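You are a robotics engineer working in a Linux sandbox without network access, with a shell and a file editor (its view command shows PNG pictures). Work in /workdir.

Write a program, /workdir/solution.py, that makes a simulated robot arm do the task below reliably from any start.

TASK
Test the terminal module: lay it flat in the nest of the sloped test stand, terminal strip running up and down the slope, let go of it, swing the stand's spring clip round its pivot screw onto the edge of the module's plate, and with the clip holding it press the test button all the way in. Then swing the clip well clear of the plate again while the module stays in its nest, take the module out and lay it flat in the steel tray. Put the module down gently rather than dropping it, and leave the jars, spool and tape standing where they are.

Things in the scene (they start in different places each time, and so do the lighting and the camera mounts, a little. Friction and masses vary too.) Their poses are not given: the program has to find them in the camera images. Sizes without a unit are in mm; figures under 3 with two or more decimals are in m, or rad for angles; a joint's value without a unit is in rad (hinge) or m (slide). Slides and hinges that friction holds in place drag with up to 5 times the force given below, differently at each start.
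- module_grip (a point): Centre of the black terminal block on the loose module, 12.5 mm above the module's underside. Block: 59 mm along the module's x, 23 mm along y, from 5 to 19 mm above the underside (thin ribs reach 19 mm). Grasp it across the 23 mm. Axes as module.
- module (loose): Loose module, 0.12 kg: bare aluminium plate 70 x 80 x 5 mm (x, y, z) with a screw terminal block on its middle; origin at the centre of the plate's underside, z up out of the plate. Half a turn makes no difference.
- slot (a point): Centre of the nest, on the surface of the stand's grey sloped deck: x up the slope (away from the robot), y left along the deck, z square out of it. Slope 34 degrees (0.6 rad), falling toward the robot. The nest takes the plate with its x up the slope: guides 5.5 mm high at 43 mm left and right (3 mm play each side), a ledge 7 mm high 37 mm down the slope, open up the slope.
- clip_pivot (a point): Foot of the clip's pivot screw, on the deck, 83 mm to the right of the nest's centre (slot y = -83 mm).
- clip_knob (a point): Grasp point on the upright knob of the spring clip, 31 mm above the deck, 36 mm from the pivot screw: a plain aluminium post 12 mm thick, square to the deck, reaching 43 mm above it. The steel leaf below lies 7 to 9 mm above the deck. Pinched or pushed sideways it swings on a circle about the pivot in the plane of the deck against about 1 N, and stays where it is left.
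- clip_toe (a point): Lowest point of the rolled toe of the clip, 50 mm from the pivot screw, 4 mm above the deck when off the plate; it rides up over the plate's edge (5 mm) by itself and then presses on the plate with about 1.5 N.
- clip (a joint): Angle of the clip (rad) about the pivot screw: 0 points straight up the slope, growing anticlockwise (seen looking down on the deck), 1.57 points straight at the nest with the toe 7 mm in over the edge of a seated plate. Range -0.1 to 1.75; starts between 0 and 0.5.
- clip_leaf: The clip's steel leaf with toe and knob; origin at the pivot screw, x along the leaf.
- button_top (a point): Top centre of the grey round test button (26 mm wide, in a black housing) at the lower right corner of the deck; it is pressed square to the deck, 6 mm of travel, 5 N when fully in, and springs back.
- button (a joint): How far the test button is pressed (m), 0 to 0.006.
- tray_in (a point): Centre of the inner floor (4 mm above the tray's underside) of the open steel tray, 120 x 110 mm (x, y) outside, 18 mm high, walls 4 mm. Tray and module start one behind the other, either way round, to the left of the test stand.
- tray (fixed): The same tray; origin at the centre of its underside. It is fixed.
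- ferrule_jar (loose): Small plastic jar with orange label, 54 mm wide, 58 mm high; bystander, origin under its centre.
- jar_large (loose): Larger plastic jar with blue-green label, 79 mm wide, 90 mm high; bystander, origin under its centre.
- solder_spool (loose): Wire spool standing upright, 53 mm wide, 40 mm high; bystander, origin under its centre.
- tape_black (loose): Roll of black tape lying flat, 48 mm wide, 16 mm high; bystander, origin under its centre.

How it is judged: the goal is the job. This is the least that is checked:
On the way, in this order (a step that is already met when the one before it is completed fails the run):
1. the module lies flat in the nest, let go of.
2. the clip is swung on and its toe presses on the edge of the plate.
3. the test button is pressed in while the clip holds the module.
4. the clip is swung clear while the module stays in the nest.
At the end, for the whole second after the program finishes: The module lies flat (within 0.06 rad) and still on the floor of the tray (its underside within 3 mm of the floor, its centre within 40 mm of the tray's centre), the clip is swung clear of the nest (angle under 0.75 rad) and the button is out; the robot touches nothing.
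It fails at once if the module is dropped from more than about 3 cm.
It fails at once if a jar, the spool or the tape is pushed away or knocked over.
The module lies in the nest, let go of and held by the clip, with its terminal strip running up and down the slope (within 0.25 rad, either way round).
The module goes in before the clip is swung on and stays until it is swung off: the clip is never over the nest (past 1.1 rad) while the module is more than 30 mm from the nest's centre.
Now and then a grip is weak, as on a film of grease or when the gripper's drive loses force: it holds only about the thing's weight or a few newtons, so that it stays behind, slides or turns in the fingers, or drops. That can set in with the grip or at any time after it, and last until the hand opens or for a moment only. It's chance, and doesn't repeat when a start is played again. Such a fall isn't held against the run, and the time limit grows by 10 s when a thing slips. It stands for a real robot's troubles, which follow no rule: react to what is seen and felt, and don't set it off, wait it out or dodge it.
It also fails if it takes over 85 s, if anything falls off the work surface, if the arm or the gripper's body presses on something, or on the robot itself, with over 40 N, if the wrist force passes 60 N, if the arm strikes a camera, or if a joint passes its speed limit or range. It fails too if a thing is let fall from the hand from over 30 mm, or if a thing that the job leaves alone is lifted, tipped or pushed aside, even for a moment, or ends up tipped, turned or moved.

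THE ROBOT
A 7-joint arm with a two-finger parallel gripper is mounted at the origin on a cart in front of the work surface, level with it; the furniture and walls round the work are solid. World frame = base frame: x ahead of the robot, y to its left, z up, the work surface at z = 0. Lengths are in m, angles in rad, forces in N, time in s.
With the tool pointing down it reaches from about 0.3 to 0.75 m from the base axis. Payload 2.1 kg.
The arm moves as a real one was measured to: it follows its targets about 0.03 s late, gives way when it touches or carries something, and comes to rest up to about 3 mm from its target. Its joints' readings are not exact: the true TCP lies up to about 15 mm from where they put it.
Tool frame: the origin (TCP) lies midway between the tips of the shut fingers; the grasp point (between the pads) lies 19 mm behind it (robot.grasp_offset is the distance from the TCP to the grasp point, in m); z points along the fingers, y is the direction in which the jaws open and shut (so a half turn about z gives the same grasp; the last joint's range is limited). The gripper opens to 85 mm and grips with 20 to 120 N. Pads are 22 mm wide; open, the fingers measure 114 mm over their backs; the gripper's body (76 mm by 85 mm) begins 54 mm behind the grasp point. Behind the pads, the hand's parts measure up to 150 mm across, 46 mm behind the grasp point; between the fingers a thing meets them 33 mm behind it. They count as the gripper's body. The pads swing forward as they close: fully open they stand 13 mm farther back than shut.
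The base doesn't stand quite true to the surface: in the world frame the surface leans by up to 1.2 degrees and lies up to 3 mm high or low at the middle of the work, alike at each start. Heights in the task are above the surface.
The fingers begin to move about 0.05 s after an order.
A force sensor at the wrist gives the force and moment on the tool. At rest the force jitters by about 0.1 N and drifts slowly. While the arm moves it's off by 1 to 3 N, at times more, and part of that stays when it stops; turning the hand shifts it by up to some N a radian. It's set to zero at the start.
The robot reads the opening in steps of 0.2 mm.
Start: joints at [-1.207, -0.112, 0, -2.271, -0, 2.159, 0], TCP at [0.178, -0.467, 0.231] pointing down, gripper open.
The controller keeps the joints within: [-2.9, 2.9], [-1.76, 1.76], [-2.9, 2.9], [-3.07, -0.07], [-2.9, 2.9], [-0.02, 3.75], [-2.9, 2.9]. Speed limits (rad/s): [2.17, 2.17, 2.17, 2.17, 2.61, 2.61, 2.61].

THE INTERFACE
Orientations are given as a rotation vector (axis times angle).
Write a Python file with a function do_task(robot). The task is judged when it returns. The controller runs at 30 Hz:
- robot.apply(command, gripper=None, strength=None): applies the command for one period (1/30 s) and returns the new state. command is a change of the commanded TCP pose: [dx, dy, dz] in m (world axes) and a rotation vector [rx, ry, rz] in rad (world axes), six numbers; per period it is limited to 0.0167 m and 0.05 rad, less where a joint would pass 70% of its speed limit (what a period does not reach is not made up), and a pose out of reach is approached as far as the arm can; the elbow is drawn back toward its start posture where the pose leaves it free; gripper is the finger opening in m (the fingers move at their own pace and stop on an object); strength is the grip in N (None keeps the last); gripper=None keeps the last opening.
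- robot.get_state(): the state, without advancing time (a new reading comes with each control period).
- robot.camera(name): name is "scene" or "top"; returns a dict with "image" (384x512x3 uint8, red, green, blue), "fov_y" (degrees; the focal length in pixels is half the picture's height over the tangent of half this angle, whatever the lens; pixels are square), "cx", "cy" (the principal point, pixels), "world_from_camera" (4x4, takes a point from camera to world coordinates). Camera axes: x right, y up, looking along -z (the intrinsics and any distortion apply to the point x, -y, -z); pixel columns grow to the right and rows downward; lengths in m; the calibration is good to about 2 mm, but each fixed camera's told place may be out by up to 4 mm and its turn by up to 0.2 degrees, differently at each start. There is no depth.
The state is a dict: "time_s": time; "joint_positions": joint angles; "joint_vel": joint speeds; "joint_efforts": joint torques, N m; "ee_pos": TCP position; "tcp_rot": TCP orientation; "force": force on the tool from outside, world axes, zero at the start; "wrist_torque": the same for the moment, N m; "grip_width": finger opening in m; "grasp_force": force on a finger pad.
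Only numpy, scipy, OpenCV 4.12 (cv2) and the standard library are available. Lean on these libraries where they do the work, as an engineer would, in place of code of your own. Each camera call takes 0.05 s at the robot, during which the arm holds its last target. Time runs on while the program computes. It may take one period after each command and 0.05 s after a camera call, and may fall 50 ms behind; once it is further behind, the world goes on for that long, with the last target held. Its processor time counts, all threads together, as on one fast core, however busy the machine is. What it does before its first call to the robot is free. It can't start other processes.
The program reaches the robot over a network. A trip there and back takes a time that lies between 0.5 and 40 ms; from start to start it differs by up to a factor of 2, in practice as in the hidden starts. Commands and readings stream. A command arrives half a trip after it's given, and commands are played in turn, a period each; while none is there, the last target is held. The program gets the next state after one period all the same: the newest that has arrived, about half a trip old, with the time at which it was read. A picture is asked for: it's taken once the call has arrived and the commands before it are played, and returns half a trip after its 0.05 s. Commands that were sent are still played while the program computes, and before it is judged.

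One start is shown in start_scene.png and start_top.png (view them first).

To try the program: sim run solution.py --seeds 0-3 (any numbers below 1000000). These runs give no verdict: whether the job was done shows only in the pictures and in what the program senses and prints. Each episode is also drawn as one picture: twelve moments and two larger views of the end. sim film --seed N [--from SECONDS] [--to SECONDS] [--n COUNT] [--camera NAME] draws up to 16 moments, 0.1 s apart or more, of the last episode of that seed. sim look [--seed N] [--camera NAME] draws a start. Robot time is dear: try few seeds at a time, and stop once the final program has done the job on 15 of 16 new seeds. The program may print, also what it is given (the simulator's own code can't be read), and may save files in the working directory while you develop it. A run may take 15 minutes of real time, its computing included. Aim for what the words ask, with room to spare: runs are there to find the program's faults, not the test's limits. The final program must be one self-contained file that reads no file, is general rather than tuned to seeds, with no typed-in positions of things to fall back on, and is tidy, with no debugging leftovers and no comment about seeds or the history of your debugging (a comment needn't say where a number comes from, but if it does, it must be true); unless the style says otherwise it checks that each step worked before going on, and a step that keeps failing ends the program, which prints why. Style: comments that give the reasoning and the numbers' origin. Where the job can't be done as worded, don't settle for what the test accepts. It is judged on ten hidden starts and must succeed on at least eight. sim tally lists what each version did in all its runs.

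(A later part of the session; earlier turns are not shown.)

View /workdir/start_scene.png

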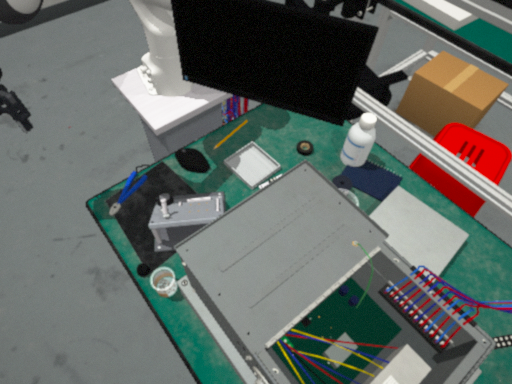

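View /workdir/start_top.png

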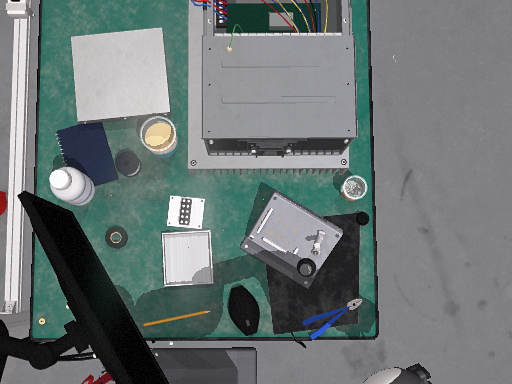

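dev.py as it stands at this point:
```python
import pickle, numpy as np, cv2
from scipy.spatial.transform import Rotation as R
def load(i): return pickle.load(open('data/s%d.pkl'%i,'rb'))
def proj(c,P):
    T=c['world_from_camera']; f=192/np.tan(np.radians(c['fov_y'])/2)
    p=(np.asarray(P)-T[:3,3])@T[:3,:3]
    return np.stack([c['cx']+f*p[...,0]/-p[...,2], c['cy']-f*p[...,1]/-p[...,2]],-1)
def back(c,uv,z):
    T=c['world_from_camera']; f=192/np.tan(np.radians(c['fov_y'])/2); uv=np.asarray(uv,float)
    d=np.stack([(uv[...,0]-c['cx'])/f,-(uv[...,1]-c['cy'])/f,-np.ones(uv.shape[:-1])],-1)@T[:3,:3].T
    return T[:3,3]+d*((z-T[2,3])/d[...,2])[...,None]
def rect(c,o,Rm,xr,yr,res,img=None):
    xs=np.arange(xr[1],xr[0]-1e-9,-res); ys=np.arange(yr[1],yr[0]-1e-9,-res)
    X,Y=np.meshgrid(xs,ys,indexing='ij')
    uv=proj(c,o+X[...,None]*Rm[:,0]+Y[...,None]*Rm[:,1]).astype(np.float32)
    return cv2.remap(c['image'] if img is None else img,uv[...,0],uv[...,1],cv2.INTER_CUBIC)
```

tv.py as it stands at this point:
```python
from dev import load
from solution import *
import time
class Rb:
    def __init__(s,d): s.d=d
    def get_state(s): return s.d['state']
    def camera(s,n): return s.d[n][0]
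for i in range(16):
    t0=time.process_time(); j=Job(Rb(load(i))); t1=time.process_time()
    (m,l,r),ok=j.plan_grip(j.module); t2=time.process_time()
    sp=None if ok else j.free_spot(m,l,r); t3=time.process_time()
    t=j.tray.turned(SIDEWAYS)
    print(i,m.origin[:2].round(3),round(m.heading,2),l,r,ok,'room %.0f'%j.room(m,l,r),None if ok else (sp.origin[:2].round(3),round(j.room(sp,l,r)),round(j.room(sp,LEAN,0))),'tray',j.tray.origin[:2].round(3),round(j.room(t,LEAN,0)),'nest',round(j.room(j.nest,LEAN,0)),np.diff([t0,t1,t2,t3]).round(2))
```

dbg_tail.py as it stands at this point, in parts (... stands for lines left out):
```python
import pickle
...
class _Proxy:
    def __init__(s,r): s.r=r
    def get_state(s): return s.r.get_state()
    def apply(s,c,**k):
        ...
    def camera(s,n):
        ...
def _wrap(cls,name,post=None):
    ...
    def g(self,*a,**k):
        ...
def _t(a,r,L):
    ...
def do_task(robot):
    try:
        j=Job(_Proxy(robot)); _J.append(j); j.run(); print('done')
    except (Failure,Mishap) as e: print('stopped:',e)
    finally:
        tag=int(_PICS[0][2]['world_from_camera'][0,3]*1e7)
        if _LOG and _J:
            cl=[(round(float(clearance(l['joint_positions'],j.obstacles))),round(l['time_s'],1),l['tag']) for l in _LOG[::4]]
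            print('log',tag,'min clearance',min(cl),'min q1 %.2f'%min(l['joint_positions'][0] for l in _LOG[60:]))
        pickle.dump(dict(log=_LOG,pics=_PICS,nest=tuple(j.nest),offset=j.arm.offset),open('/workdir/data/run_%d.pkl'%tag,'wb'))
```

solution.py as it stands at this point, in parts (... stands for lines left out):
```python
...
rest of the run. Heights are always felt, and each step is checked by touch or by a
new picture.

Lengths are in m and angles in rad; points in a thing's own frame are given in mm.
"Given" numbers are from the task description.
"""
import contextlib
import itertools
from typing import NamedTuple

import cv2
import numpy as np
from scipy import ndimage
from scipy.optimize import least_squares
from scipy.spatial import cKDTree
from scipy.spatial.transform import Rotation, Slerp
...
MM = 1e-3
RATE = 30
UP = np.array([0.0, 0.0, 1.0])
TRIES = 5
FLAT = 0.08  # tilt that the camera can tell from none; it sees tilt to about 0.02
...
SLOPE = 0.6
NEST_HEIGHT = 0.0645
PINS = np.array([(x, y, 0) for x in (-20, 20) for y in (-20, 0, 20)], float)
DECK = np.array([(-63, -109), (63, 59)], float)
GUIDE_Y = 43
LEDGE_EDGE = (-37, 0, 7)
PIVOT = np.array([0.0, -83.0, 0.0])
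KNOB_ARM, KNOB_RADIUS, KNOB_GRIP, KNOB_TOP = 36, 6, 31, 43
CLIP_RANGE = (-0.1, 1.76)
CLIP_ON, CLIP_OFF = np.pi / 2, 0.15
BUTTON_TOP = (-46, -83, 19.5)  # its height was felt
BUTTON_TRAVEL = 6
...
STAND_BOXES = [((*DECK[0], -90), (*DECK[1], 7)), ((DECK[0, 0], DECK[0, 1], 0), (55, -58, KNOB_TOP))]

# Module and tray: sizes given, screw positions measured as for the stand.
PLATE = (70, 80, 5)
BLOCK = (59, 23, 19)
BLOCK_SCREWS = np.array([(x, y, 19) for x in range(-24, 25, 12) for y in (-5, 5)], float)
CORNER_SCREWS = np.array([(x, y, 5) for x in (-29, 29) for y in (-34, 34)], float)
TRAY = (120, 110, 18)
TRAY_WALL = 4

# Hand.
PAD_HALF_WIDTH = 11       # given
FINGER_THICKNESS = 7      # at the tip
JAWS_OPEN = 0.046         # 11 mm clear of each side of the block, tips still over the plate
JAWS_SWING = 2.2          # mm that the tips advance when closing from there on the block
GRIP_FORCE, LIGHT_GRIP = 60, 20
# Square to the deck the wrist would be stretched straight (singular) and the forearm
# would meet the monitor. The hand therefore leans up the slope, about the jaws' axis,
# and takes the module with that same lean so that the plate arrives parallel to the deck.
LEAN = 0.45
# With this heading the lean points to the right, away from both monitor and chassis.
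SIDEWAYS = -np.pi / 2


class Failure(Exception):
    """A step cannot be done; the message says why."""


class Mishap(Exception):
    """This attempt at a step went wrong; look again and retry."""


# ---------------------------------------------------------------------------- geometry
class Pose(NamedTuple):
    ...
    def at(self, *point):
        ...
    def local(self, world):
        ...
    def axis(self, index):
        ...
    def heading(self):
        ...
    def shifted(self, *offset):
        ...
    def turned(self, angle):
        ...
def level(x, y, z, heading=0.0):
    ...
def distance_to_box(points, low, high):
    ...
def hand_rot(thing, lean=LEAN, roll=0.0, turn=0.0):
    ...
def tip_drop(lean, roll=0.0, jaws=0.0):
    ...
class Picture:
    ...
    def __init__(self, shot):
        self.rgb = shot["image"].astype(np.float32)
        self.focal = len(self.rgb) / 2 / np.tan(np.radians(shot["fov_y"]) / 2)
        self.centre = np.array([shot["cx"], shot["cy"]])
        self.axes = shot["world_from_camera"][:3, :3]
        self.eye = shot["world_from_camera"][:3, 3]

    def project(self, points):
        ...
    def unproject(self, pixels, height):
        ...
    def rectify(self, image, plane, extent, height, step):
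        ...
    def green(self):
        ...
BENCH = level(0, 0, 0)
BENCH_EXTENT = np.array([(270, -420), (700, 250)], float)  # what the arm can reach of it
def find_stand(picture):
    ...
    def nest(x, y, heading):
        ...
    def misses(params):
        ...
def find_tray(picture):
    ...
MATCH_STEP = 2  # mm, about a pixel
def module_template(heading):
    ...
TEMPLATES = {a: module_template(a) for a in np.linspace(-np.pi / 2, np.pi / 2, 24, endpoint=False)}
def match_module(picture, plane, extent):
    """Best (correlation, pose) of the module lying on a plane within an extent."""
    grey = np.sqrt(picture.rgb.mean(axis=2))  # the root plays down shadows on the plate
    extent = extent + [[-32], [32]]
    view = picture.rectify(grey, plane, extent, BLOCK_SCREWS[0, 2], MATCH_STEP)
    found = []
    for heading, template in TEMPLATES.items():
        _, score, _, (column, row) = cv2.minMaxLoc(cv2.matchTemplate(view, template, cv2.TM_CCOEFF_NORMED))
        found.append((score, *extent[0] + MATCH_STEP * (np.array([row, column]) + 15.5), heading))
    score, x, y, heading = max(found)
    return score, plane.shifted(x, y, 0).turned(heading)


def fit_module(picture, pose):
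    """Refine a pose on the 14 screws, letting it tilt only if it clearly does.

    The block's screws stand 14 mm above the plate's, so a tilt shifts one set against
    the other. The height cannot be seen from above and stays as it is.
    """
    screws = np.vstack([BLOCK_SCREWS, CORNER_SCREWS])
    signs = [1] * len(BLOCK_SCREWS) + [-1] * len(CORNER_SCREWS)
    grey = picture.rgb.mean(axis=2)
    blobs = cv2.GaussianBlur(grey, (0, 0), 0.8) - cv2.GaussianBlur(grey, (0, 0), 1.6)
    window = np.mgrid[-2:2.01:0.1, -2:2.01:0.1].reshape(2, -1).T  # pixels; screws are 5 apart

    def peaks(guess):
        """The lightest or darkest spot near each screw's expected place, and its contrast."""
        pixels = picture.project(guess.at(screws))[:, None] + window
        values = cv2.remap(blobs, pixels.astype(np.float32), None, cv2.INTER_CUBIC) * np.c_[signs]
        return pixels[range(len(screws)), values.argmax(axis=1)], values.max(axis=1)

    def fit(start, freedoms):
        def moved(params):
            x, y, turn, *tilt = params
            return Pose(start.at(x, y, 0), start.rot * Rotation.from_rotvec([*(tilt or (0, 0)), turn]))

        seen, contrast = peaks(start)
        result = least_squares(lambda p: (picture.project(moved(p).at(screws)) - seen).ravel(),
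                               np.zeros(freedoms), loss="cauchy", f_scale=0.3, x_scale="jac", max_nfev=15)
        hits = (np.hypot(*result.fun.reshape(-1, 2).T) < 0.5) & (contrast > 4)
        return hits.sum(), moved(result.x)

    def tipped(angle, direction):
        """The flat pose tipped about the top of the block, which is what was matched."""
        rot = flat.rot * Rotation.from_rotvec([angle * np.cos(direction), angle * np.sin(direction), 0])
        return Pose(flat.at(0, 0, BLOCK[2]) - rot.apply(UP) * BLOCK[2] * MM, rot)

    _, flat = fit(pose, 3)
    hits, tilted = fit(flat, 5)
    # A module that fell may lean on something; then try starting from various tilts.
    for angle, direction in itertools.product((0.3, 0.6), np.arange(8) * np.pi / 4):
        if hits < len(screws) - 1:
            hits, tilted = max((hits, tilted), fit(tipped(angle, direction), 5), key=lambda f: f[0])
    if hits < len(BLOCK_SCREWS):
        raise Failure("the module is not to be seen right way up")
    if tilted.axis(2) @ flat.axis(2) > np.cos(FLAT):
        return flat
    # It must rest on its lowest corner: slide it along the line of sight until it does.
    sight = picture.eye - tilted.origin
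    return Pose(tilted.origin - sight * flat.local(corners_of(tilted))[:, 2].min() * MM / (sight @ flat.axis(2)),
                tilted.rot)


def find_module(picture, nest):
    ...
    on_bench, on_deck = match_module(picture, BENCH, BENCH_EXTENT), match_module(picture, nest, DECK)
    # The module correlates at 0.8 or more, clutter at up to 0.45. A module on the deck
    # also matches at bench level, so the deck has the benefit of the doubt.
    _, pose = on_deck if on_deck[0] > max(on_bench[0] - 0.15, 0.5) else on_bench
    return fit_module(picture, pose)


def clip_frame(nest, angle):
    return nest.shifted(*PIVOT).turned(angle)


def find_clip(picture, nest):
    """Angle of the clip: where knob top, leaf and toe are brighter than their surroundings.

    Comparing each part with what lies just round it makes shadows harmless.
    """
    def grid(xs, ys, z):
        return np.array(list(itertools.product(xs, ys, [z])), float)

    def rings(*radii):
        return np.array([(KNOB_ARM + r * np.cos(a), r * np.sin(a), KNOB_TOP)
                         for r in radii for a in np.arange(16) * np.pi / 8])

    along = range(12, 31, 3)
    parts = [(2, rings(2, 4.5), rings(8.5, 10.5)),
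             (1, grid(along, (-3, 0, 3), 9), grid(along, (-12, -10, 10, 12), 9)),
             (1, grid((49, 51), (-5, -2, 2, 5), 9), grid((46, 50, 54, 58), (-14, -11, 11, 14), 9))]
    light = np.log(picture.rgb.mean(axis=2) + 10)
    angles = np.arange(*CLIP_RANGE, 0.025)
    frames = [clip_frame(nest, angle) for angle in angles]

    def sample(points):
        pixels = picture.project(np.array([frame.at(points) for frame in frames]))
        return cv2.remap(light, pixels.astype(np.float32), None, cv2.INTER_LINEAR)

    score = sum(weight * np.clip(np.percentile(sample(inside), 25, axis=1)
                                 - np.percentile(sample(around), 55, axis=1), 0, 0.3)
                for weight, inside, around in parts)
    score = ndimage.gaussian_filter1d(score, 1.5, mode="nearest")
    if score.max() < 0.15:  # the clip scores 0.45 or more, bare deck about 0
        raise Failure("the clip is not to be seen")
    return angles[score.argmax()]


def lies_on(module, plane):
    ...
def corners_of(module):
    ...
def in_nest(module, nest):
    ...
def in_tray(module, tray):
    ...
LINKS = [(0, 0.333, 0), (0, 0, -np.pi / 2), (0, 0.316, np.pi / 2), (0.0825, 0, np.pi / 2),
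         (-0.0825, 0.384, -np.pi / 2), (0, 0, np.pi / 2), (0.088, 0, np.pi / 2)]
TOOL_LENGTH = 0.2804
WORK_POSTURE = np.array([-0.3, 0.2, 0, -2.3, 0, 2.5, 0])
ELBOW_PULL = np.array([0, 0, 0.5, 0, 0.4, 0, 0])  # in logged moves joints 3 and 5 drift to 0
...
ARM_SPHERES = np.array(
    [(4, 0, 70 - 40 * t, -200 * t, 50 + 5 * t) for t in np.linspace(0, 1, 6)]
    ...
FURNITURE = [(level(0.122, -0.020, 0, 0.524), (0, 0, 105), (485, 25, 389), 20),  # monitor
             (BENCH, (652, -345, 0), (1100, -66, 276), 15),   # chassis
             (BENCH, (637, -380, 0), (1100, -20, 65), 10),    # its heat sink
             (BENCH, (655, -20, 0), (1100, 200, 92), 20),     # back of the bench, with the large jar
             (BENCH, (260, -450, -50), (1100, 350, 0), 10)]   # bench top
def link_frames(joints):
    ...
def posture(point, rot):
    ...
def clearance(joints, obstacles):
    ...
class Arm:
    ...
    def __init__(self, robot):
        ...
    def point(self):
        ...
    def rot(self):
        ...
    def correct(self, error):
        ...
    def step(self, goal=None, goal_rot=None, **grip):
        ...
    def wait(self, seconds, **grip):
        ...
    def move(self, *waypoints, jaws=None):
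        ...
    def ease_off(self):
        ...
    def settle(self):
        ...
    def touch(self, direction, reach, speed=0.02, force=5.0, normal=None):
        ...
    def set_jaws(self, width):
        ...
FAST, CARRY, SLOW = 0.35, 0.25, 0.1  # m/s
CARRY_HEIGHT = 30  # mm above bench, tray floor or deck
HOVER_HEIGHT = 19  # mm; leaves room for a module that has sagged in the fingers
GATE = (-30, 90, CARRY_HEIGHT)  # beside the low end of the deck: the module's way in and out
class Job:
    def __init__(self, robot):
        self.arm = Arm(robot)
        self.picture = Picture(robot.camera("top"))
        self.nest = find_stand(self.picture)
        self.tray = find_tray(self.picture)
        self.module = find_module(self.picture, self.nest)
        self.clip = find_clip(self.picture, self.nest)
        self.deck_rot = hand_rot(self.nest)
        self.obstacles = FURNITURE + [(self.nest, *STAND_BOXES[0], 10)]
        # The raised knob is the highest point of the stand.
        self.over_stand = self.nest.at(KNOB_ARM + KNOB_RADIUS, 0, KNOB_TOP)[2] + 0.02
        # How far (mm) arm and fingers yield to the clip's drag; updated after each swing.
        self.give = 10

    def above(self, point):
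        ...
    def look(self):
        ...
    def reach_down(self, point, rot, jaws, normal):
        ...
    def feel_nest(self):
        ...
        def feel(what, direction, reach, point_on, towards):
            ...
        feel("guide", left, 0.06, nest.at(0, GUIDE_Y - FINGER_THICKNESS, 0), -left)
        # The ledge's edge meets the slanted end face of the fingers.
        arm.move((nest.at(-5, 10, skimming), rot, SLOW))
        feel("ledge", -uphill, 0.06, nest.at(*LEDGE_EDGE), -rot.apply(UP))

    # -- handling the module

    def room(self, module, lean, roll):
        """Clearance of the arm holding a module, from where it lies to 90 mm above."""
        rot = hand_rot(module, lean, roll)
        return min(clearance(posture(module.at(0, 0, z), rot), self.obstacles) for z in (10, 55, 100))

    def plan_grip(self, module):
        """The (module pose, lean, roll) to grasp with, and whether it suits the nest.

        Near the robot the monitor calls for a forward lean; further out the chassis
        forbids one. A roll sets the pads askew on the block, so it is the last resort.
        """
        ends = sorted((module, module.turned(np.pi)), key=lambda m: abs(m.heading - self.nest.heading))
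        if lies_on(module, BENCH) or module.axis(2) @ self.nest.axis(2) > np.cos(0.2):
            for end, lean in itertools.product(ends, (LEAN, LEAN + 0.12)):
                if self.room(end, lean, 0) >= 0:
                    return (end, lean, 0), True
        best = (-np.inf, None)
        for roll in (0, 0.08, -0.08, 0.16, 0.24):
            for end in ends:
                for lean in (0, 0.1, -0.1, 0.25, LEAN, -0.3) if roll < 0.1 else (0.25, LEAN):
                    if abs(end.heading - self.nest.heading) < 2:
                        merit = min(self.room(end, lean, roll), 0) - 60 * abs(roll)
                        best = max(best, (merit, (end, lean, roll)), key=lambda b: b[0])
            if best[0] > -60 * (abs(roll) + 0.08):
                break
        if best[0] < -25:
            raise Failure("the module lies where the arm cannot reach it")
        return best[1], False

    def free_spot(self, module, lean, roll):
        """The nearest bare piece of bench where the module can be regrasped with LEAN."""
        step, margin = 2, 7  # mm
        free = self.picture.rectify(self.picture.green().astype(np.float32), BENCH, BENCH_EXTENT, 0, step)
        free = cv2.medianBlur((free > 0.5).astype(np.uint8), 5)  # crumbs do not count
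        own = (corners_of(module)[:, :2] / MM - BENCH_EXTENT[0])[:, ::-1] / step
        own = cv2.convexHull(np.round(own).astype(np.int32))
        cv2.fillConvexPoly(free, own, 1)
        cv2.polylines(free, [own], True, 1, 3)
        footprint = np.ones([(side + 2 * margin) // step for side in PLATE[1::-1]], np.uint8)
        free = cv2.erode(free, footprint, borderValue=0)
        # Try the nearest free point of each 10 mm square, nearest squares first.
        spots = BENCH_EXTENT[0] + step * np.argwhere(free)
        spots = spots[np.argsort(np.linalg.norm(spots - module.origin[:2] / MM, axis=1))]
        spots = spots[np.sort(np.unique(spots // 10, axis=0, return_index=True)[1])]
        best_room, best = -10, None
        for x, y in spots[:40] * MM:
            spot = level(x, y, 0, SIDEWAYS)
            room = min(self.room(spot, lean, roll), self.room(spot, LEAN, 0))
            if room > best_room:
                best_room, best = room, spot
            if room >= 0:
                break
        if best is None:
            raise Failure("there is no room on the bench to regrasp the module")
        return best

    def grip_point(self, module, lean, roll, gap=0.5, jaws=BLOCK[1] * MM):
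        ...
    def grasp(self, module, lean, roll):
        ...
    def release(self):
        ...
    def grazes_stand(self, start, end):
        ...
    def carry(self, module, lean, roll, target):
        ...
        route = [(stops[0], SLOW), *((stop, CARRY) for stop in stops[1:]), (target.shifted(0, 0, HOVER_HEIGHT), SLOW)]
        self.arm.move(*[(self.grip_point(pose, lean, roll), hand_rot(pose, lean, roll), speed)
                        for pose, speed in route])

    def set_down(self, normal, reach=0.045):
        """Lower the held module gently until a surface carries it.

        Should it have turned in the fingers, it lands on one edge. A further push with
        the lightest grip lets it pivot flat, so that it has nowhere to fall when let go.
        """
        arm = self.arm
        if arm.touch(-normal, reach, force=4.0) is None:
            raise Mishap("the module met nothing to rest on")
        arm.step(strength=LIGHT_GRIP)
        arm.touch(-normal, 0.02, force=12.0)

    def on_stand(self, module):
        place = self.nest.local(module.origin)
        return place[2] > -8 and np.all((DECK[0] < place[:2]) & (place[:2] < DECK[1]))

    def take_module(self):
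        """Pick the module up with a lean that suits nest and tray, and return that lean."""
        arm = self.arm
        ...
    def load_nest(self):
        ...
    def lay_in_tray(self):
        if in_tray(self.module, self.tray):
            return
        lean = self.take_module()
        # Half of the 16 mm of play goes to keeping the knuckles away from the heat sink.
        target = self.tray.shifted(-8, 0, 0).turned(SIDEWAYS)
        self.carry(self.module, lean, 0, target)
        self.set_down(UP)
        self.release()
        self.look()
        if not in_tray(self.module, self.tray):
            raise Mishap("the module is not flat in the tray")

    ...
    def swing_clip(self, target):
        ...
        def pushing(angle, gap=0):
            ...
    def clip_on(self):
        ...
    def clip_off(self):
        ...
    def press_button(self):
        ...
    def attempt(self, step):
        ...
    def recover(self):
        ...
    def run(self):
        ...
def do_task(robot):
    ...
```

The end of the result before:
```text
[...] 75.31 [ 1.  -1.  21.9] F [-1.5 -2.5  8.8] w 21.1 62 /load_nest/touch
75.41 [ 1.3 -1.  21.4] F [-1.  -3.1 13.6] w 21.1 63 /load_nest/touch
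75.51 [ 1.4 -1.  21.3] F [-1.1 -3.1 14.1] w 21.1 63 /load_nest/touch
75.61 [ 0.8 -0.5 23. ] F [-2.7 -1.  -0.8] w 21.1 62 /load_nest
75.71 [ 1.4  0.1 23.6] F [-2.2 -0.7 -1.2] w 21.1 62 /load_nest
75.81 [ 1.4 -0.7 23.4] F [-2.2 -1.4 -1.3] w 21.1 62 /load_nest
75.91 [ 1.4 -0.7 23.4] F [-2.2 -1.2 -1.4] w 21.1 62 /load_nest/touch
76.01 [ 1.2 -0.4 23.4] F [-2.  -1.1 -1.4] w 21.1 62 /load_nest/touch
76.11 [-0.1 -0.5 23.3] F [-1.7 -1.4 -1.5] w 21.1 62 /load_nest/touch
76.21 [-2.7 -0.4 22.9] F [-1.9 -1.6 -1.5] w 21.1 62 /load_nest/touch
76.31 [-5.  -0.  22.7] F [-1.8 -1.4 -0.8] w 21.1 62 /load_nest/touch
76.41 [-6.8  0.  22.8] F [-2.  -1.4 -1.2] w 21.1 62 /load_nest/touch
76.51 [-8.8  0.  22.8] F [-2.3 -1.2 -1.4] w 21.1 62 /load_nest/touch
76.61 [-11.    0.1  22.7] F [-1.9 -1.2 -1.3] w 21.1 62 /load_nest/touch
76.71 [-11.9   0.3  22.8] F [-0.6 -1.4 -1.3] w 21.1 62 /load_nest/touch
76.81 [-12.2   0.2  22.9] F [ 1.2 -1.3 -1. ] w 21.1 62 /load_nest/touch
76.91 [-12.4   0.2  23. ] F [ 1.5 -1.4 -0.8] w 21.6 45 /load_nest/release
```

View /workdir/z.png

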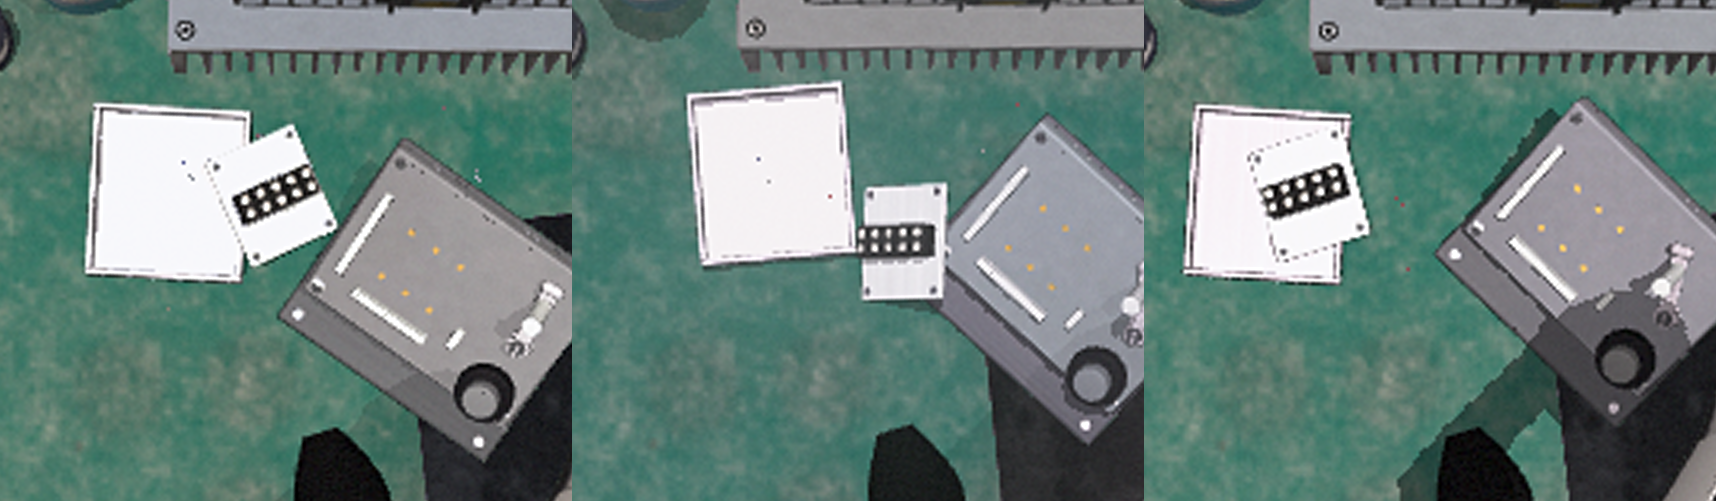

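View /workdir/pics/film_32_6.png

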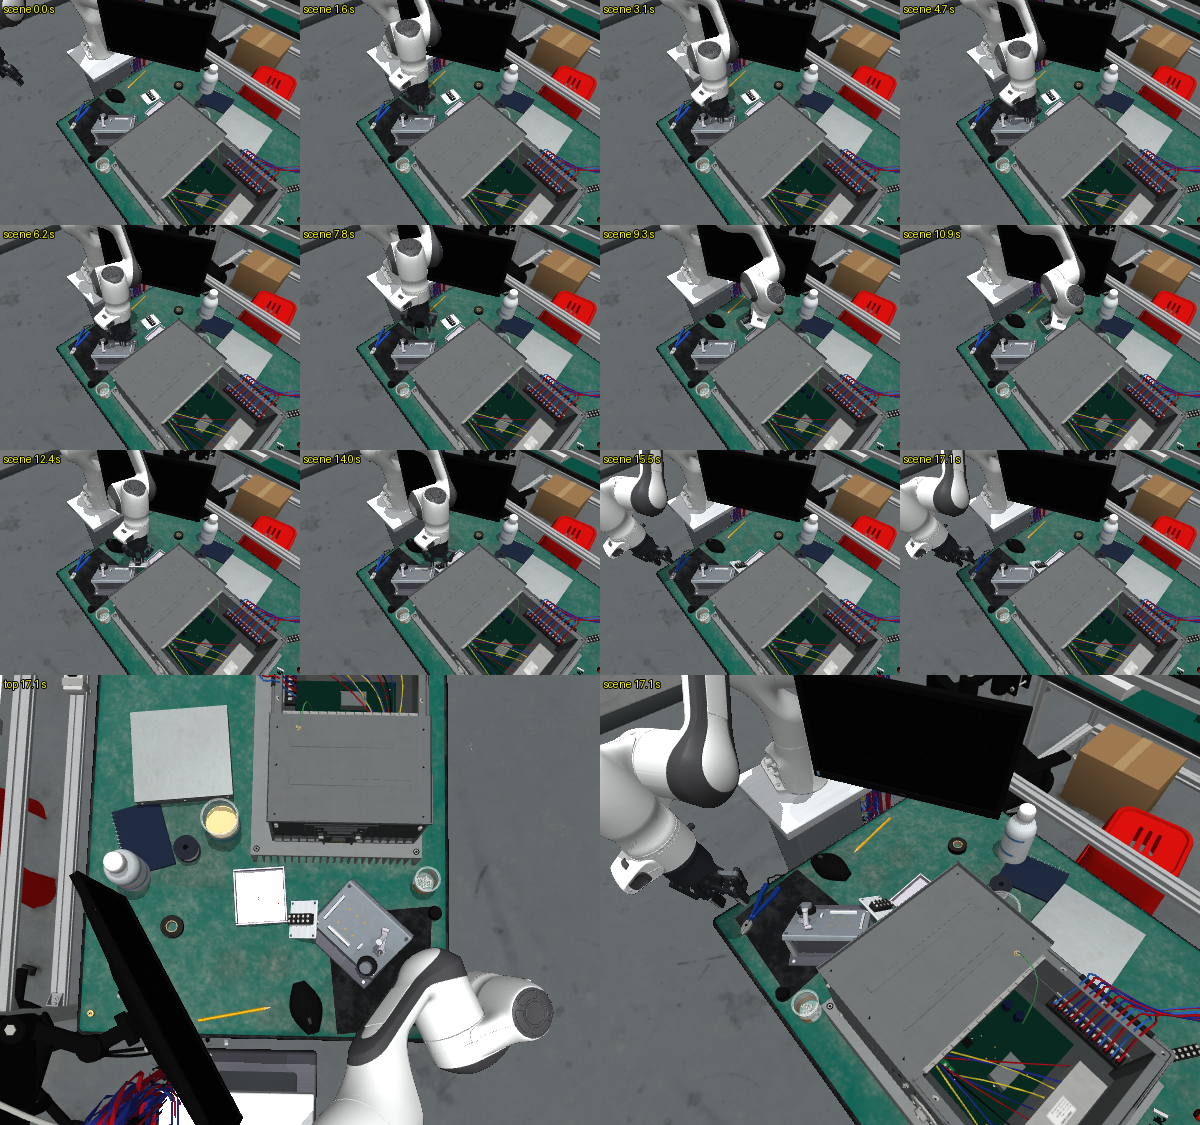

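```bash
cd /workdir; python3 - <<'E'
exec(open('ed.py').read())
between("def fit_module","def clip_frame",'''def fit_module(picture, start, may_tilt):
    """Refine a pose on the 14 screws; returns how many of them agree, and the pose.

    The block's screws stand 14 mm above the plate's, so a tilt shifts one set against
    the other. The height cannot be seen from above and stays as it is.
    """
    screws = np.vstack([BLOCK_SCREWS, CORNER_SCREWS])
    signs = np.c_[[1] * len(BLOCK_SCREWS) + [-1] * len(CORNER_SCREWS)]  # light and dark ones
    window = np.mgrid[-2:2.01:0.1, -2:2.01:0.1].reshape(2, -1).T  # pixels; screws are 5 apart
    pixels = picture.project(start.at(screws))[:, None] + window
    contrast = signs * cv2.remap(picture.blobs, pixels.astype(np.float32), None, cv2.INTER_CUBIC)
    seen = pixels[range(len(screws)), contrast.argmax(axis=1)]

    def moved(params):
        x, y, turn, *tilt = params
        return Pose(start.at(x, y, 0), start.rot * Rotation.from_rotvec([*(tilt or (0, 0)), turn]))

    fit = least_squares(lambda params: (picture.project(moved(params).at(screws)) - seen).ravel(),
                        np.zeros(5 if may_tilt else 3), loss="cauchy", f_scale=0.3, x_scale="jac", max_nfev=15)
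    agree = (np.hypot(*fit.fun.reshape(-1, 2).T) < 0.5) & (contrast.max(axis=1) > 4)
    return agree.sum(), moved(fit.x)


def find_module(picture, nest):
    """Pose of the module on the bench, in the tray or on the deck, flat or leaning."""
    on_bench, on_deck = match_module(picture, BENCH, BENCH_EXTENT), match_module(picture, nest, DECK)
    # The module correlates at 0.8 or more, clutter at up to 0.45. A module on the deck
    # also matches at bench level, so the deck has the benefit of the doubt.
    _, rough = on_deck if on_deck[0] > max(on_bench[0] - 0.15, 0.5) else on_bench
    _, flat = fit_module(picture, rough, may_tilt=False)
    screws, pose = fit_module(picture, flat, may_tilt=True)
    if screws < 13:
        # After a fall it may lean on something: match again on planes tipped every way.
        matches = []
        for angle, direction in itertools.product((0.3, 0.55, 0.8), np.arange(12) * np.pi / 6):
            rot = rough.rot * Rotation.from_rotvec([angle * np.cos(direction), angle * np.sin(direction), 0])
            plane = Pose(rough.at(0, 0, BLOCK[2]), rot).shifted(0, 0, -BLOCK[2])
            matches.append(match_module(picture, plane, np.array([(-24.0, -24), (24, 24)])))
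        fits = [fit_module(picture, match, may_tilt=True) for _, match in sorted(matches, key=first)[-12:]]
        screws, pose = max([(screws, pose), *fits], key=first)
        screws, pose = fit_module(picture, pose, may_tilt=True)
    if screws < len(BLOCK_SCREWS):
        raise Failure("the module is not to be seen right way up")
    if pose.axis(2) @ flat.axis(2) > np.cos(FLAT):
        return flat
    # It must rest on its lowest corner: slide it along the line of sight until it does.
    sight = picture.eye - pose.origin
    lowest = flat.local(corners_of(pose))[:, 2].min() * MM
    return Pose(pose.origin - sight * lowest / (sight @ flat.axis(2)), pose.rot)


''')
rep('''        self.rgb = shot["image"].astype(np.float32)
''','''        self.rgb = shot["image"].astype(np.float32)
        self.grey = self.rgb.mean(axis=2)
        self.blobs = cv2.GaussianBlur(self.grey, (0, 0), 0.8) - cv2.GaussianBlur(self.grey, (0, 0), 1.6)
''')
rep("np.sqrt(picture.rgb.mean(axis=2))","np.sqrt(picture.grey)");rep("np.log(picture.rgb.mean(axis=2) + 10)","np.log(picture.grey + 10)")
rep("import itertools\n","import itertools\nfrom operator import itemgetter\n")
rep("TRIES = 5\n","TRIES = 5\n");rep("\n\nclass Failure","\nfirst = itemgetter(0)\n\n\nclass Failure")
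between("    def room(self","    def free_spot",'''    def room(self, module, lean, roll):
        """Clearance of the arm holding a module, from where it lies to 90 mm above."""
        point, rot = self.grip_point(module, lean, roll), hand_rot(module, lean, roll)
        return min(clearance(posture(point + rise * UP, rot), self.obstacles) for rise in (0, 0.045, 0.09))

    def plan_grip(self, module):
        """The (module pose, lean, roll) to grasp with, and whether it suits the nest.

        Near the robot the monitor calls for a forward lean; further out the chassis
        forbids one. A roll sets the pads askew on the block, so it is the last resort:
        0.1 rad of it is rated as bad as 6 mm of margin lost.
        """
        ends = [end for end in (module, module.turned(np.pi))
                if np.cos(end.heading - self.nest.heading) > np.cos(2.0)]
        for end, lean in itertools.product(ends, (LEAN, LEAN + 0.12)):
            if self.room(end, lean, 0) >= 0:
                return (end, lean, 0), True
        merit, best = -np.inf, None
        for roll in (0, 0.08, -0.08, 0.16, -0.16, 0.24, -0.24):
            for end, lean in itertools.product(ends, (0, 0.1, -0.1, 0.25, LEAN, 0.6)):
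                if merit < -60 * abs(roll):
                    rating = min(self.room(end, lean, roll), 0) - 60 * abs(roll)
                    merit, best = max((merit, best), (rating, (end, lean, roll)), key=first)
        if merit < -30:
            raise Failure("the module lies where the arm cannot reach it")
        return best, False

''')
between("        Should it have turned","    def on_stand",'''        Should it have turned in the fingers, it lands on one edge. A further push with
        the grip eased lets it pivot flat, so that it has nowhere to fall when let go.
        """
        arm = self.arm
        if arm.touch(-normal, reach, force=4.0) is None:
            raise Mishap("the module met nothing to rest on")
        # The squeeze falls by about 30 N per mm of opening, so this leaves some 12 N.
        arm.step(gripper=arm.state["grip_width"] + 1.6 * MM)
        arm.touch(-normal, 0.02, force=9.0)

''')
rep("GRIP_FORCE, LIGHT_GRIP = 60, 20","GRIP_FORCE = 60")
save()
E
cat > tm2.py <<'E'
from dev import load
from solution import *
import pickle,glob,time
for tag,k in ((3516239,1),(3612687,1),(3525984,1),(3525984,3),(3525984,5)):
    d=pickle.load(open('data/run_%d.pkl'%tag,'rb'))
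    class Rb:
        def get_state(s): return d['log'][0]
        def camera(s,n): return d['pics'][0][2]
    j=Job(Rb());j.picture=Picture(d['pics'][k][2]);t0=time.process_time()
    try:
        m=find_module(j.picture,j.nest);t1=time.process_time()
        print(tag,k,m.origin.round(3),m.axis(2).round(2),round(m.heading,2),fit_module(j.picture,m,True)[0],round(t1-t0,2))
        (e,l,r),ok=j.plan_grip(m);print('   ',round(e.heading,2),l,r,ok,j.room(e,l,r),time.process_time()-t1)
        if not ok: print('   ',j.free_spot(e,l,r).origin)
    except Failure as e: print('FAIL',e)
E
python3 tm2.py; python3 tv.py
```

```text
3516239 1 [ 0.544 -0.09   0.014] [-0.02 -0.28  0.96] -1.11 14 3.32
    -1.11 -0.1 0 False -4.460783386930306 0.17669099999999993
FAIL there is no room on the bench to regrasp the module
FAIL the module is not to be seen right way up
3525984 1 [ 0.522 -0.19   0.067] [-0.47  0.34  0.81] -0.77 14 0.12
    -0.77 0.45 0 True 35.08637963327794 0.05066696400000126
3525984 3 [ 0.546 -0.015  0.009] [0.   0.2  0.98] -1.29 14 0.12
    -1.29 0.45 0 True 6.7273259470071025 0.049274099999999876
3525984 5 [ 0.427 -0.093  0.   ] [ 0. -0.  1.] -0.59 14 0.12
    -0.59 0.45 0 True 30.36615960982067 0.05161335300000047
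0 [0.559 0.011] 0.16 0 0 False room 8 (array([0.558, 0.02 ]), 2, -1) tray [0.443 0.01 ] 47 nest 36 [0.3  0.06 1.44]
1 [ 0.553 -0.039] -0.06 0 0 False room 14 (array([ 0.548, -0.038]), 5, 5) tray [ 0.426 -0.014] 47 nest 36 [0.27 0.06 0.12]
2 [ 0.554 -0.004] -0.31 0 0 False room 17 (array([ 0.548, -0.01 ]), 7, 5) tray [0.438 0.   ] 47 nest 36 [0.25 0.05 0.22]
3 [ 0.56  -0.042] -0.24 0 0 False room 15 (array([ 0.548, -0.042]), 5, 5) tray [ 0.422 -0.023] 47 nest 36 [0.24 0.06 0.44]
4 [ 0.558 -0.012] -0.24 0 0 False room 17 (array([ 0.548, -0.012]), 6, 5) tray [ 0.432 -0.022] 47 nest 36 [0.27 0.08 0.26]
5 [ 0.421 -0.022] -0.32 0.45 0 True room 43 None tray [0.546 0.015] 10 nest 36 [0.25 0.02 0.  ]
6 [ 0.445 -0.009] -0.12 0.45 0 True room 26 None tray [ 0.559 -0.039] -7 nest 36 [0.26 0.02 0.  ]
7 [ 0.563 -0.016] 0.23 0 0 False room 6 (array([ 0.548, -0.016]), 5, 5) tray [0.429 0.008] 47 nest 36 [0.26 0.05 0.36]
8 [ 0.441 -0.022] -0.09 0.45 0 True room 21 None tray [ 0.546 -0.017] 9 nest 36 [0.24 0.02 0.  ]
9 [0.444 0.011] 0.29 0.45 0.08 False room 2 (array([0.442, 0.012]), 40, 43) tray [ 0.552 -0.018] 5 nest 36 [0.26 0.26 0.05]
10 [0.554 0.014] 0.24 0.45 0 True room 1 None tray [ 0.434 -0.034] 47 nest 36 [0.24 0.02 0.  ]
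11 [0.418 0.009] -0.26 0.45 0 True room 23 None tray [ 0.559 -0.008] -4 nest 36 [0.27 0.02 0.  ]
12 [0.563 0.009] -0.27 0 0 False room 11 (array([0.548, 0.008]), 6, 5) tray [ 0.429 -0.028] 43 nest 36 [0.23 0.05 0.46]
13 [0.565 0.014] -0.35 0 0 False room 8 (array([0.548, 0.014]), 2, 6) tray [0.424 0.012] 47 nest 36 [0.23 0.05 0.63]
14 [ 0.434 -0.008] 0.16 0.45 0 True room 8 None tray [ 0.553 -0.006] 4 nest 36 [0.23 0.02 0.  ]
15 [ 0.433 -0.034] -0.11 0.45 0 True room 29 None tray [0.553 0.017] 4 nest 36 [0.24 0.02 0.  ]
```

```bash
cd /workdir; cat > tm3.py <<'E'
from solution import *
import pickle,time
d=pickle.load(open('data/run_3612687.pkl','rb'));p=Picture(d['pics'][1][2]);n=Pose(*d['nest'])
for pl,ex in((BENCH,BENCH_EXTENT),(n,DECK)):
    s,r=match_module(p,pl,ex);print(s,r.origin,r.heading)
s,rough=match_module(p,BENCH,BENCH_EXTENT);M=[]
for angle, direction in itertools.product((0.3, 0.55, 0.8), np.arange(12) * np.pi / 6):
    rot = rough.rot * Rotation.from_rotvec([angle * np.cos(direction), angle * np.sin(direction), 0])
    plane = Pose(rough.at(0, 0, BLOCK[2]), rot).shifted(0, 0, -BLOCK[2])
    M.append(match_module(p, plane, np.array([(-24.0, -24), (24, 24)])))
for s,m in sorted(M,key=first)[-14:]:
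    k,f=fit_module(p,m,True);k2,f2=fit_module(p,f,True);print(round(s,2),m.origin.round(3),m.axis(2).round(2),k,k2,f2.axis(2).round(2))
E
python3 tm3.py
```

```text
0.7106241583824158 [ 0.511 -0.133  0.   ] -1.5707963267948963
0.3483515977859497 [ 0.51304588 -0.161192    0.03852645] -1.7462112785117752
0.76 [ 0.505 -0.143  0.004] [0.36 0.62 0.7 ] 5 4 [0.23 0.63 0.75]
0.77 [ 0.509 -0.137  0.   ] [0.15 0.26 0.96] 4 4 [0.05 0.22 0.97]
0.78 [ 0.515 -0.137  0.001] [-0.15  0.26  0.96] 4 4 [0.05 0.21 0.98]
0.79 [ 0.512 -0.138  0.001] [0.   0.3  0.96] 4 5 [0.05 0.22 0.98]
0.8 [ 0.507 -0.123  0.003] [ 0.26 -0.45  0.85] 3 3 [ 0.16 -0.25  0.96]
0.82 [ 0.519 -0.142  0.004] [-0.36  0.62  0.7 ] 4 4 [-0.37  0.57  0.73]
0.82 [ 0.507 -0.139  0.001] [0.26 0.45 0.85] 8 7 [0.23 0.52 0.82]
0.82 [ 0.517 -0.141  0.003] [-0.26  0.45  0.85] 5 4 [-0.39  0.53  0.76]
0.83 [ 0.512 -0.146  0.005] [0.   0.72 0.7 ] 5 9 [-0.01  0.56  0.83]
0.83 [ 0.512 -0.119  0.006] [ 0.   -0.72  0.7 ] 9 7 [ 0.05 -0.51  0.86]
0.84 [ 0.512 -0.121  0.004] [ 0.   -0.52  0.85] 6 5 [ 0.18 -0.56  0.81]
0.85 [ 0.517 -0.124  0.004] [-0.26 -0.45  0.85] 3 3 [-0.11 -0.33  0.94]
0.86 [ 0.518 -0.119  0.008] [-0.36 -0.62  0.7 ] 8 8 [-0.05 -0.6   0.8 ]
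0.87 [ 0.512 -0.14   0.001] [0.   0.52 0.85] 9 9 [-0.    0.55  0.83]
```

```bash
cd /workdir; cat >> tm3.py <<'E'
s,m=max(M,key=first);k,f=fit_module(p,m,True)
u=p.project(m.origin).astype(int);K=16
ims=[]
for img in (p.rgb[...,::-1],np.repeat(np.clip(128+3*p.blobs,0,255)[...,None],3,2)):
  im=cv2.resize(img[u[1]-26:u[1]+26,u[0]-26:u[0]+26],None,fx=K,fy=K,interpolation=cv2.INTER_CUBIC).clip(0,255).astype(np.uint8)
  for q,col in((m,(0,0,255)),(f,(0,255,0))):
    for v in p.project(q.at(np.vstack([BLOCK_SCREWS,CORNER_SCREWS]))): cv2.circle(im,((v-u+26.5)*K).astype(int),4,col,-1)
  ims.append(im)
cv2.imwrite('z.png',np.hstack(ims))
E
python3 tm3.py >/dev/null
```

View /workdir/z.png

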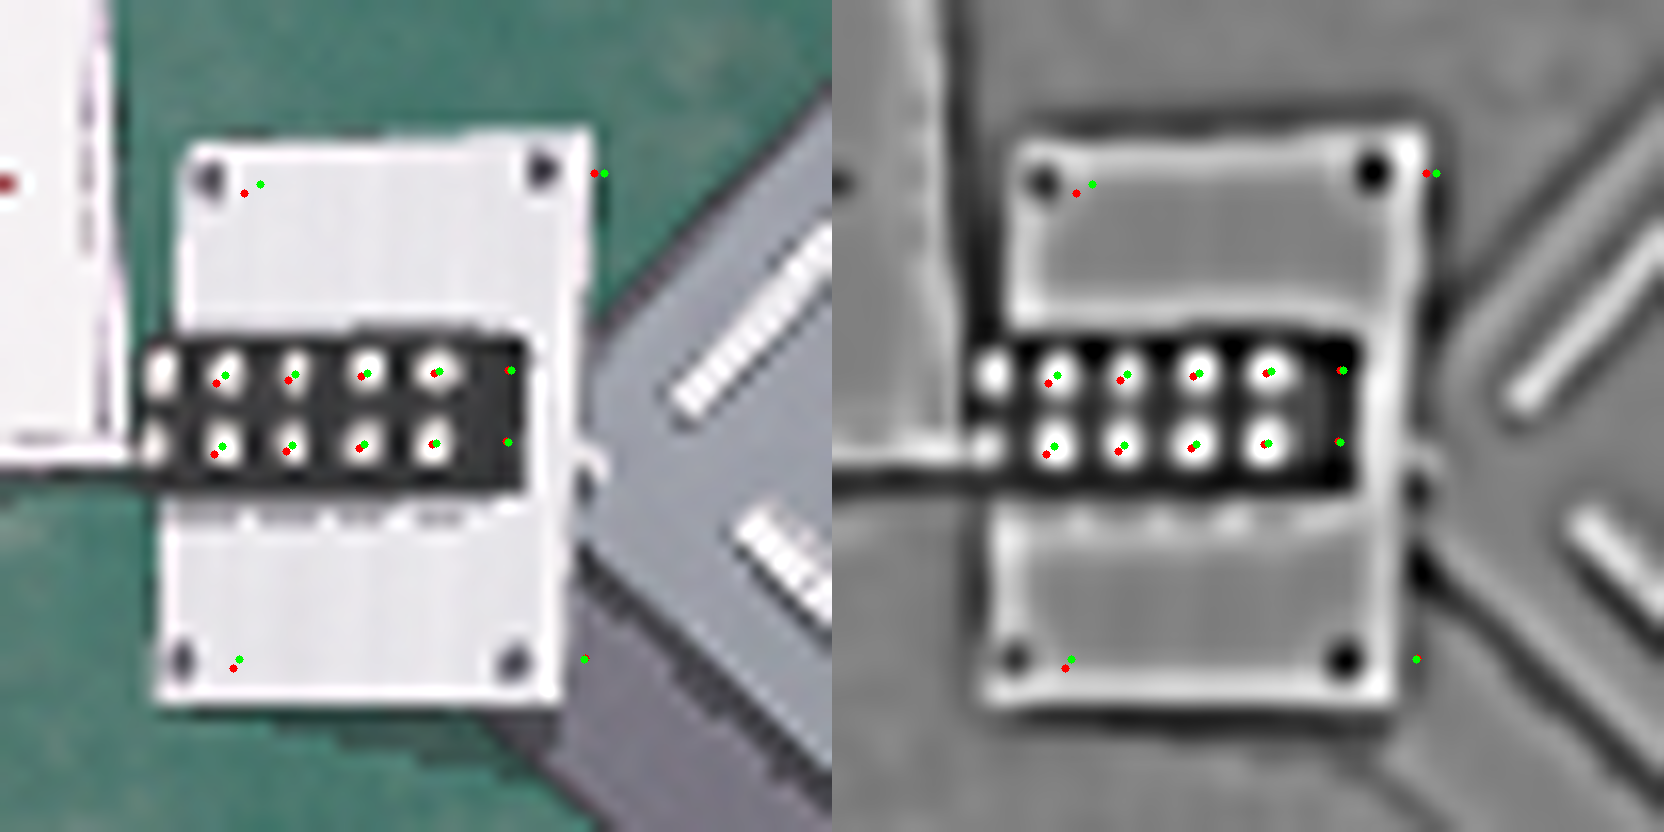

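```bash
cd /workdir; python3 - <<'E'
exec(open('ed.py').read())
rep('''TRAY = (120''','''SCREWS = np.vstack([BLOCK_SCREWS, CORNER_SCREWS])
SCREW_SIGNS = np.c_[[1] * len(BLOCK_SCREWS) + [-1] * len(CORNER_SCREWS)]  # light, dark
TRAY = (120''')
between("def fit_module","def clip_frame",'''def screw_contrast(picture, module, reach, step):
    """Pixels within a reach of where each screw should be, and how screw-like they look."""
    shifts = np.mgrid[-reach:reach + step / 2:step, -reach:reach + step / 2:step].reshape(2, -1).T
    pixels = picture.project(module.at(SCREWS))[:, None] + shifts
    return pixels, SCREW_SIGNS * cv2.remap(picture.blobs, pixels.astype(np.float32), None, cv2.INTER_CUBIC)


def fit_module(picture, start, may_tilt):
    """Refine a pose on the 14 screws; returns how many of them agree, and the pose.

    The block's screws stand 14 mm above the plate's, so a tilt shifts one set against
    the other. The height cannot be seen from above and stays as it is.
    """
    pixels, contrast = screw_contrast(picture, start, reach=2, step=0.1)  # screws are 5 pixels apart
    seen = pixels[range(len(SCREWS)), contrast.argmax(axis=1)]

    def moved(params):
        x, y, turn, *tilt = params
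        return Pose(start.at(x, y, 0), start.rot * Rotation.from_rotvec([*(tilt or (0, 0)), turn]))

    fit = least_squares(lambda params: (picture.project(moved(params).at(SCREWS)) - seen).ravel(),
                        np.zeros(5 if may_tilt else 3), loss="cauchy", f_scale=0.3, x_scale="jac", max_nfev=15)
    agree = (np.hypot(*fit.fun.reshape(-1, 2).T) < 0.6) & (contrast.max(axis=1) > 4)
    return agree.sum(), moved(fit.x)


def leaning_guesses(picture, rough):
    """The likeliest poses near a rough one for a module that leans on something."""
    guesses = []
    for angle, direction, turn in itertools.product((0.2, 0.4, 0.55, 0.7, 0.85), np.arange(16) * np.pi / 8,
                                                    (-0.24, -0.12, 0, 0.12, 0.24)):
        rot = rough.rot * Rotation.from_rotvec([angle * np.cos(direction), angle * np.sin(direction), 0])
        pose = Pose(rough.at(0, 0, BLOCK[2]), rot).shifted(0, 0, -BLOCK[2]).turned(turn)
        pixels, contrast = screw_contrast(picture, pose, reach=8, step=0.8)
        score = np.clip(contrast, -15, 15).sum(axis=0)  # no screw may outvote the others
        screw = pose.at(SCREWS[0])
        shift = picture.unproject(pixels[0, [score.argmax()]], screw[2])[0] - screw
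        guesses.append((score.max(), Pose(pose.origin + shift, pose.rot)))
    return [pose for _, pose in sorted(guesses, key=first)[-5:]]


def find_module(picture, nest):
    """Pose of the module on the bench, in the tray or on the deck, flat or leaning."""
    on_bench, on_deck = match_module(picture, BENCH, BENCH_EXTENT), match_module(picture, nest, DECK)
    # The module correlates at 0.8 or more, clutter at up to 0.45. A module on the deck
    # also matches at bench level, so the deck has the benefit of the doubt.
    _, rough = on_deck if on_deck[0] > max(on_bench[0] - 0.15, 0.5) else on_bench
    _, flat = fit_module(picture, rough, may_tilt=False)
    screws, pose = fit_module(picture, flat, may_tilt=True)
    if screws < len(SCREWS) - 1:
        fits = [fit_module(picture, guess, may_tilt=True) for guess in leaning_guesses(picture, rough)]
        screws, pose = max([(screws, pose), *fits], key=first)
    if screws < len(BLOCK_SCREWS):
        raise Failure("the module is not to be seen right way up")
    if pose.axis(2) @ flat.axis(2) > np.cos(FLAT):
        return flat
    # It must rest on its lowest corner: slide it along the line of sight until it does.
    sight = picture.eye - pose.origin
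    lowest = flat.local(corners_of(pose))[:, 2].min() * MM
    return Pose(pose.origin - sight * lowest / (sight @ flat.axis(2)), pose.rot)


''')
between("    def room(self","    def plan_grip",'''    def room(self, module, lean, roll):
        """Clearance of the arm at a module, above it and on the way to or from the stand."""
        point, rot = self.grip_point(module, lean, roll), hand_rot(module, lean, roll)
        turn = Slerp([0, 1], Rotation.concatenate([rot, self.deck_rot]))
        return min(clearance(posture(point + rise * UP + share * (self.nest.origin - point), turn(share)),
                             self.obstacles)
                   for rise, share in ((0, 0), (0.06, 0), (0.05, 0.2), (0.05, 0.4)))

''')
rep('''        best_room, best = -10, None
        for x, y in spots[:40] * MM:
            spot = level(x, y, 0, SIDEWAYS)
            room = min(self.room(spot, lean, roll), self.room(spot, LEAN, 0))
            if room > best_room:
                best_room, best = room, spot
            if room >= 0:
                break
''','''        # If the bench has none, as may be after a fall, the floor of the tray will do.
        best_room, best = -10, None
        for spot in [*(level(x, y, 0, SIDEWAYS) for x, y in spots[:25] * MM), self.tray_spot]:
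            room = self.room(spot, lean, roll)
            if room > best_room and (room := min(room, self.room(spot, LEAN, 0))) > best_room:
                best_room, best = room, spot
            if best_room >= 0:
                break
''')
rep('''        # Half of the 16 mm of play goes to keeping the knuckles away from the heat sink.
        target = self.tray.shifted(-8, 0, 0).turned(SIDEWAYS)
        self.carry(self.module, lean, 0, target)''','''        self.carry(self.module, lean, 0, self.tray_spot)''')
rep('''        self.deck_rot = hand_rot(self.nest)
''','''        self.deck_rot = hand_rot(self.nest)
        # Half of the tray's 16 mm of play goes to keeping the knuckles off the heat sink.
        self.tray_spot = self.tray.shifted(-8, 0, 0).turned(SIDEWAYS)
''')
save()
E
python3 tm2.py; python3 tv.py; OMP_NUM_THREADS=1 python3 mock.py 2 | cut -c1-200
```

```text
3516239 1 [ 0.544 -0.089  0.014] [-0.02 -0.28  0.96] -1.11 14 0.55
    -1.11 -0.1 0 False -4.517301873058347 0.258275303
    [ 0.53824255 -0.01662706  0.004     ]
3612687 1 [ 0.51  -0.133  0.022] [0.  0.6 0.8] -1.62 14 0.58
    -1.62 0.45 0 True 46.159248216950175 0.06426492300000053
3525984 1 [ 0.522 -0.19   0.067] [-0.47  0.34  0.81] -0.77 14 0.13
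    -0.77 0.45 0 True 35.08637963327794 0.06160517200000015
3525984 3 [ 0.546 -0.015  0.009] [0.   0.2  0.98] -1.29 14 0.14
    -1.29 0.45 0 True 6.7273259470071025 0.06674045399999962
3525984 5 [ 0.427 -0.093  0.   ] [ 0. -0.  1.] -0.59 14 0.11
    -0.59 0.45 0 True 30.36615960982067 0.06329790599999985
0 [0.559 0.011] 0.16 0 0 False room 8 (array([0.558, 0.02 ]), 2, -1) tray [0.443 0.01 ] 47 nest 36 [0.28 0.07 0.89]
1 [ 0.553 -0.039] -0.06 0 0 False room 14 (array([ 0.548, -0.038]), 5, 5) tray [ 0.426 -0.014] 47 nest 36 [0.31 0.1  0.18]
2 [ 0.554 -0.004] -0.31 0 0 False room 17 (array([ 0.548, -0.01 ]), 7, 5) tray [0.438 0.   ] 47 nest 36 [0.28 0.08 0.3 ]
3 [ 0.56  -0.042] -0.24 0 0 False room 15 (array([ 0.548, -0.042]), 5, 5) tray [ 0.422 -0.023] 47 nest 36 [0.25 0.08 0.39]
4 [ 0.558 -0.012] -0.24 0 0 False room 17 (array([ 0.548, -0.012]), 6, 5) tray [ 0.432 -0.022] 47 nest 36 [0.3  0.09 0.32]
5 [ 0.421 -0.022] -0.32 0.45 0 True room 43 None tray [0.546 0.015] 10 nest 36 [0.25 0.03 0.  ]
6 [ 0.445 -0.009] -0.12 0.45 0 True room 26 None tray [ 0.559 -0.039] -7 nest 36 [0.26 0.02 0.  ]
7 [ 0.563 -0.016] 0.23 0 0 False room 6 (array([ 0.548, -0.016]), 5, 5) tray [0.429 0.008] 47 nest 36 [0.26 0.07 0.38]
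8 [ 0.441 -0.022] -0.09 0.45 0 True room 21 None tray [ 0.546 -0.017] 9 nest 36 [0.25 0.04 0.  ]
9 [0.444 0.011] 0.29 0.45 0.08 False room 2 (array([0.442, 0.012]), 40, 43) tray [ 0.552 -0.018] 5 nest 36 [0.28 0.35 0.06]
10 [0.554 0.014] 0.24 0 0 False room 4 (array([0.554, 0.014]), 4, 0) tray [ 0.434 -0.034] 47 nest 36 [0.22 0.07 0.06]
11 [0.418 0.009] -0.26 0.45 0 True room 23 None tray [ 0.559 -0.008] -4 nest 36 [0.24 0.03 0.  ]
12 [0.563 0.009] -0.27 0 0 False room 11 (array([0.548, 0.008]), 6, 5) tray [ 0.429 -0.028] 43 nest 36 [0.27 0.08 0.62]
13 [0.565 0.014] -0.35 0 0 False room 8 (array([0.548, 0.014]), 2, 6) tray [0.424 0.012] 47 nest 36 [0.26 0.07 0.61]
14 [ 0.434 -0.008] 0.16 0.45 0 True room 8 None tray [ 0.553 -0.006] 4 nest 36 [0.24 0.02 0.  ]
15 [ 0.433 -0.034] -0.11 0.45 0 True room 29 None tray [0.553 0.017] 4 nest 36 [0.23 0.02 0.  ]
Traceback (most recent call last):
  File "/workdir/mock.py", line 68, in <module>
    try: r=run(Pose(np.array([n[0],n[1],NEST_HEIGHT]),Rotation.from_euler('ZY',[n[2],-.6])),level(t[0],t[1],.004,t[2]),level(m[0],m[1],0,m[2]))
           ~~~^^^^^^^^^^^^^^^^^^^^^^^^^^^^^^^^^^^^^^^^^^^^^^^^^^^^^^^^^^^^^^^^^^^^^^^^^^^^^^^^^^^^^^^^^^^^^^^^^^^^^^^^^^^^^^^^^^^^^^^^^^^^^^^^^
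  File "/workdir/mock.py", line 49, in run
    j.plan_grip=pgg;j.attempt=lambda st:st();j.run()
                                             ~~~~~^^
  File "/workdir/solution.py", line 875, in run
    self.attempt(step)
    ~~~~~~~~~~~~^^^^^^
  File "/workdir/mock.py", line 49, in <lambda>
    j.plan_grip=pgg;j.attempt=lambda st:st();j.run()
                                        ~~^^
  File "/workdir/solution.py", line 780, in load_nest
    self.set_down(nest.axis(2))
    ~~~~~~~~~~~~~^^^^^^^^^^^^^^
  File "/workdir/solution.py", line 740, in set_down
    arm.touch(-normal, 0.02, force=9.0)
    ~~~~~~~~~^^^^^^^^^^^^^^^^^^^^^^^^^^
  File "/workdir/mock.py", line 41, in touch
    L=next(dist,None) or {(.05,5):11,(.045,4):19,(.02,12):0,(.018,4):9,(.025,12):12}[reach,force]
                         ~~~~~~~~~~~~~~~~~~~~~~~~~~~~~~~~~~~~~~~~~~~~~~~~~~~~~~~~~~~^^^^^^^^^^^^^
KeyError: (0.02, 9.0)
```

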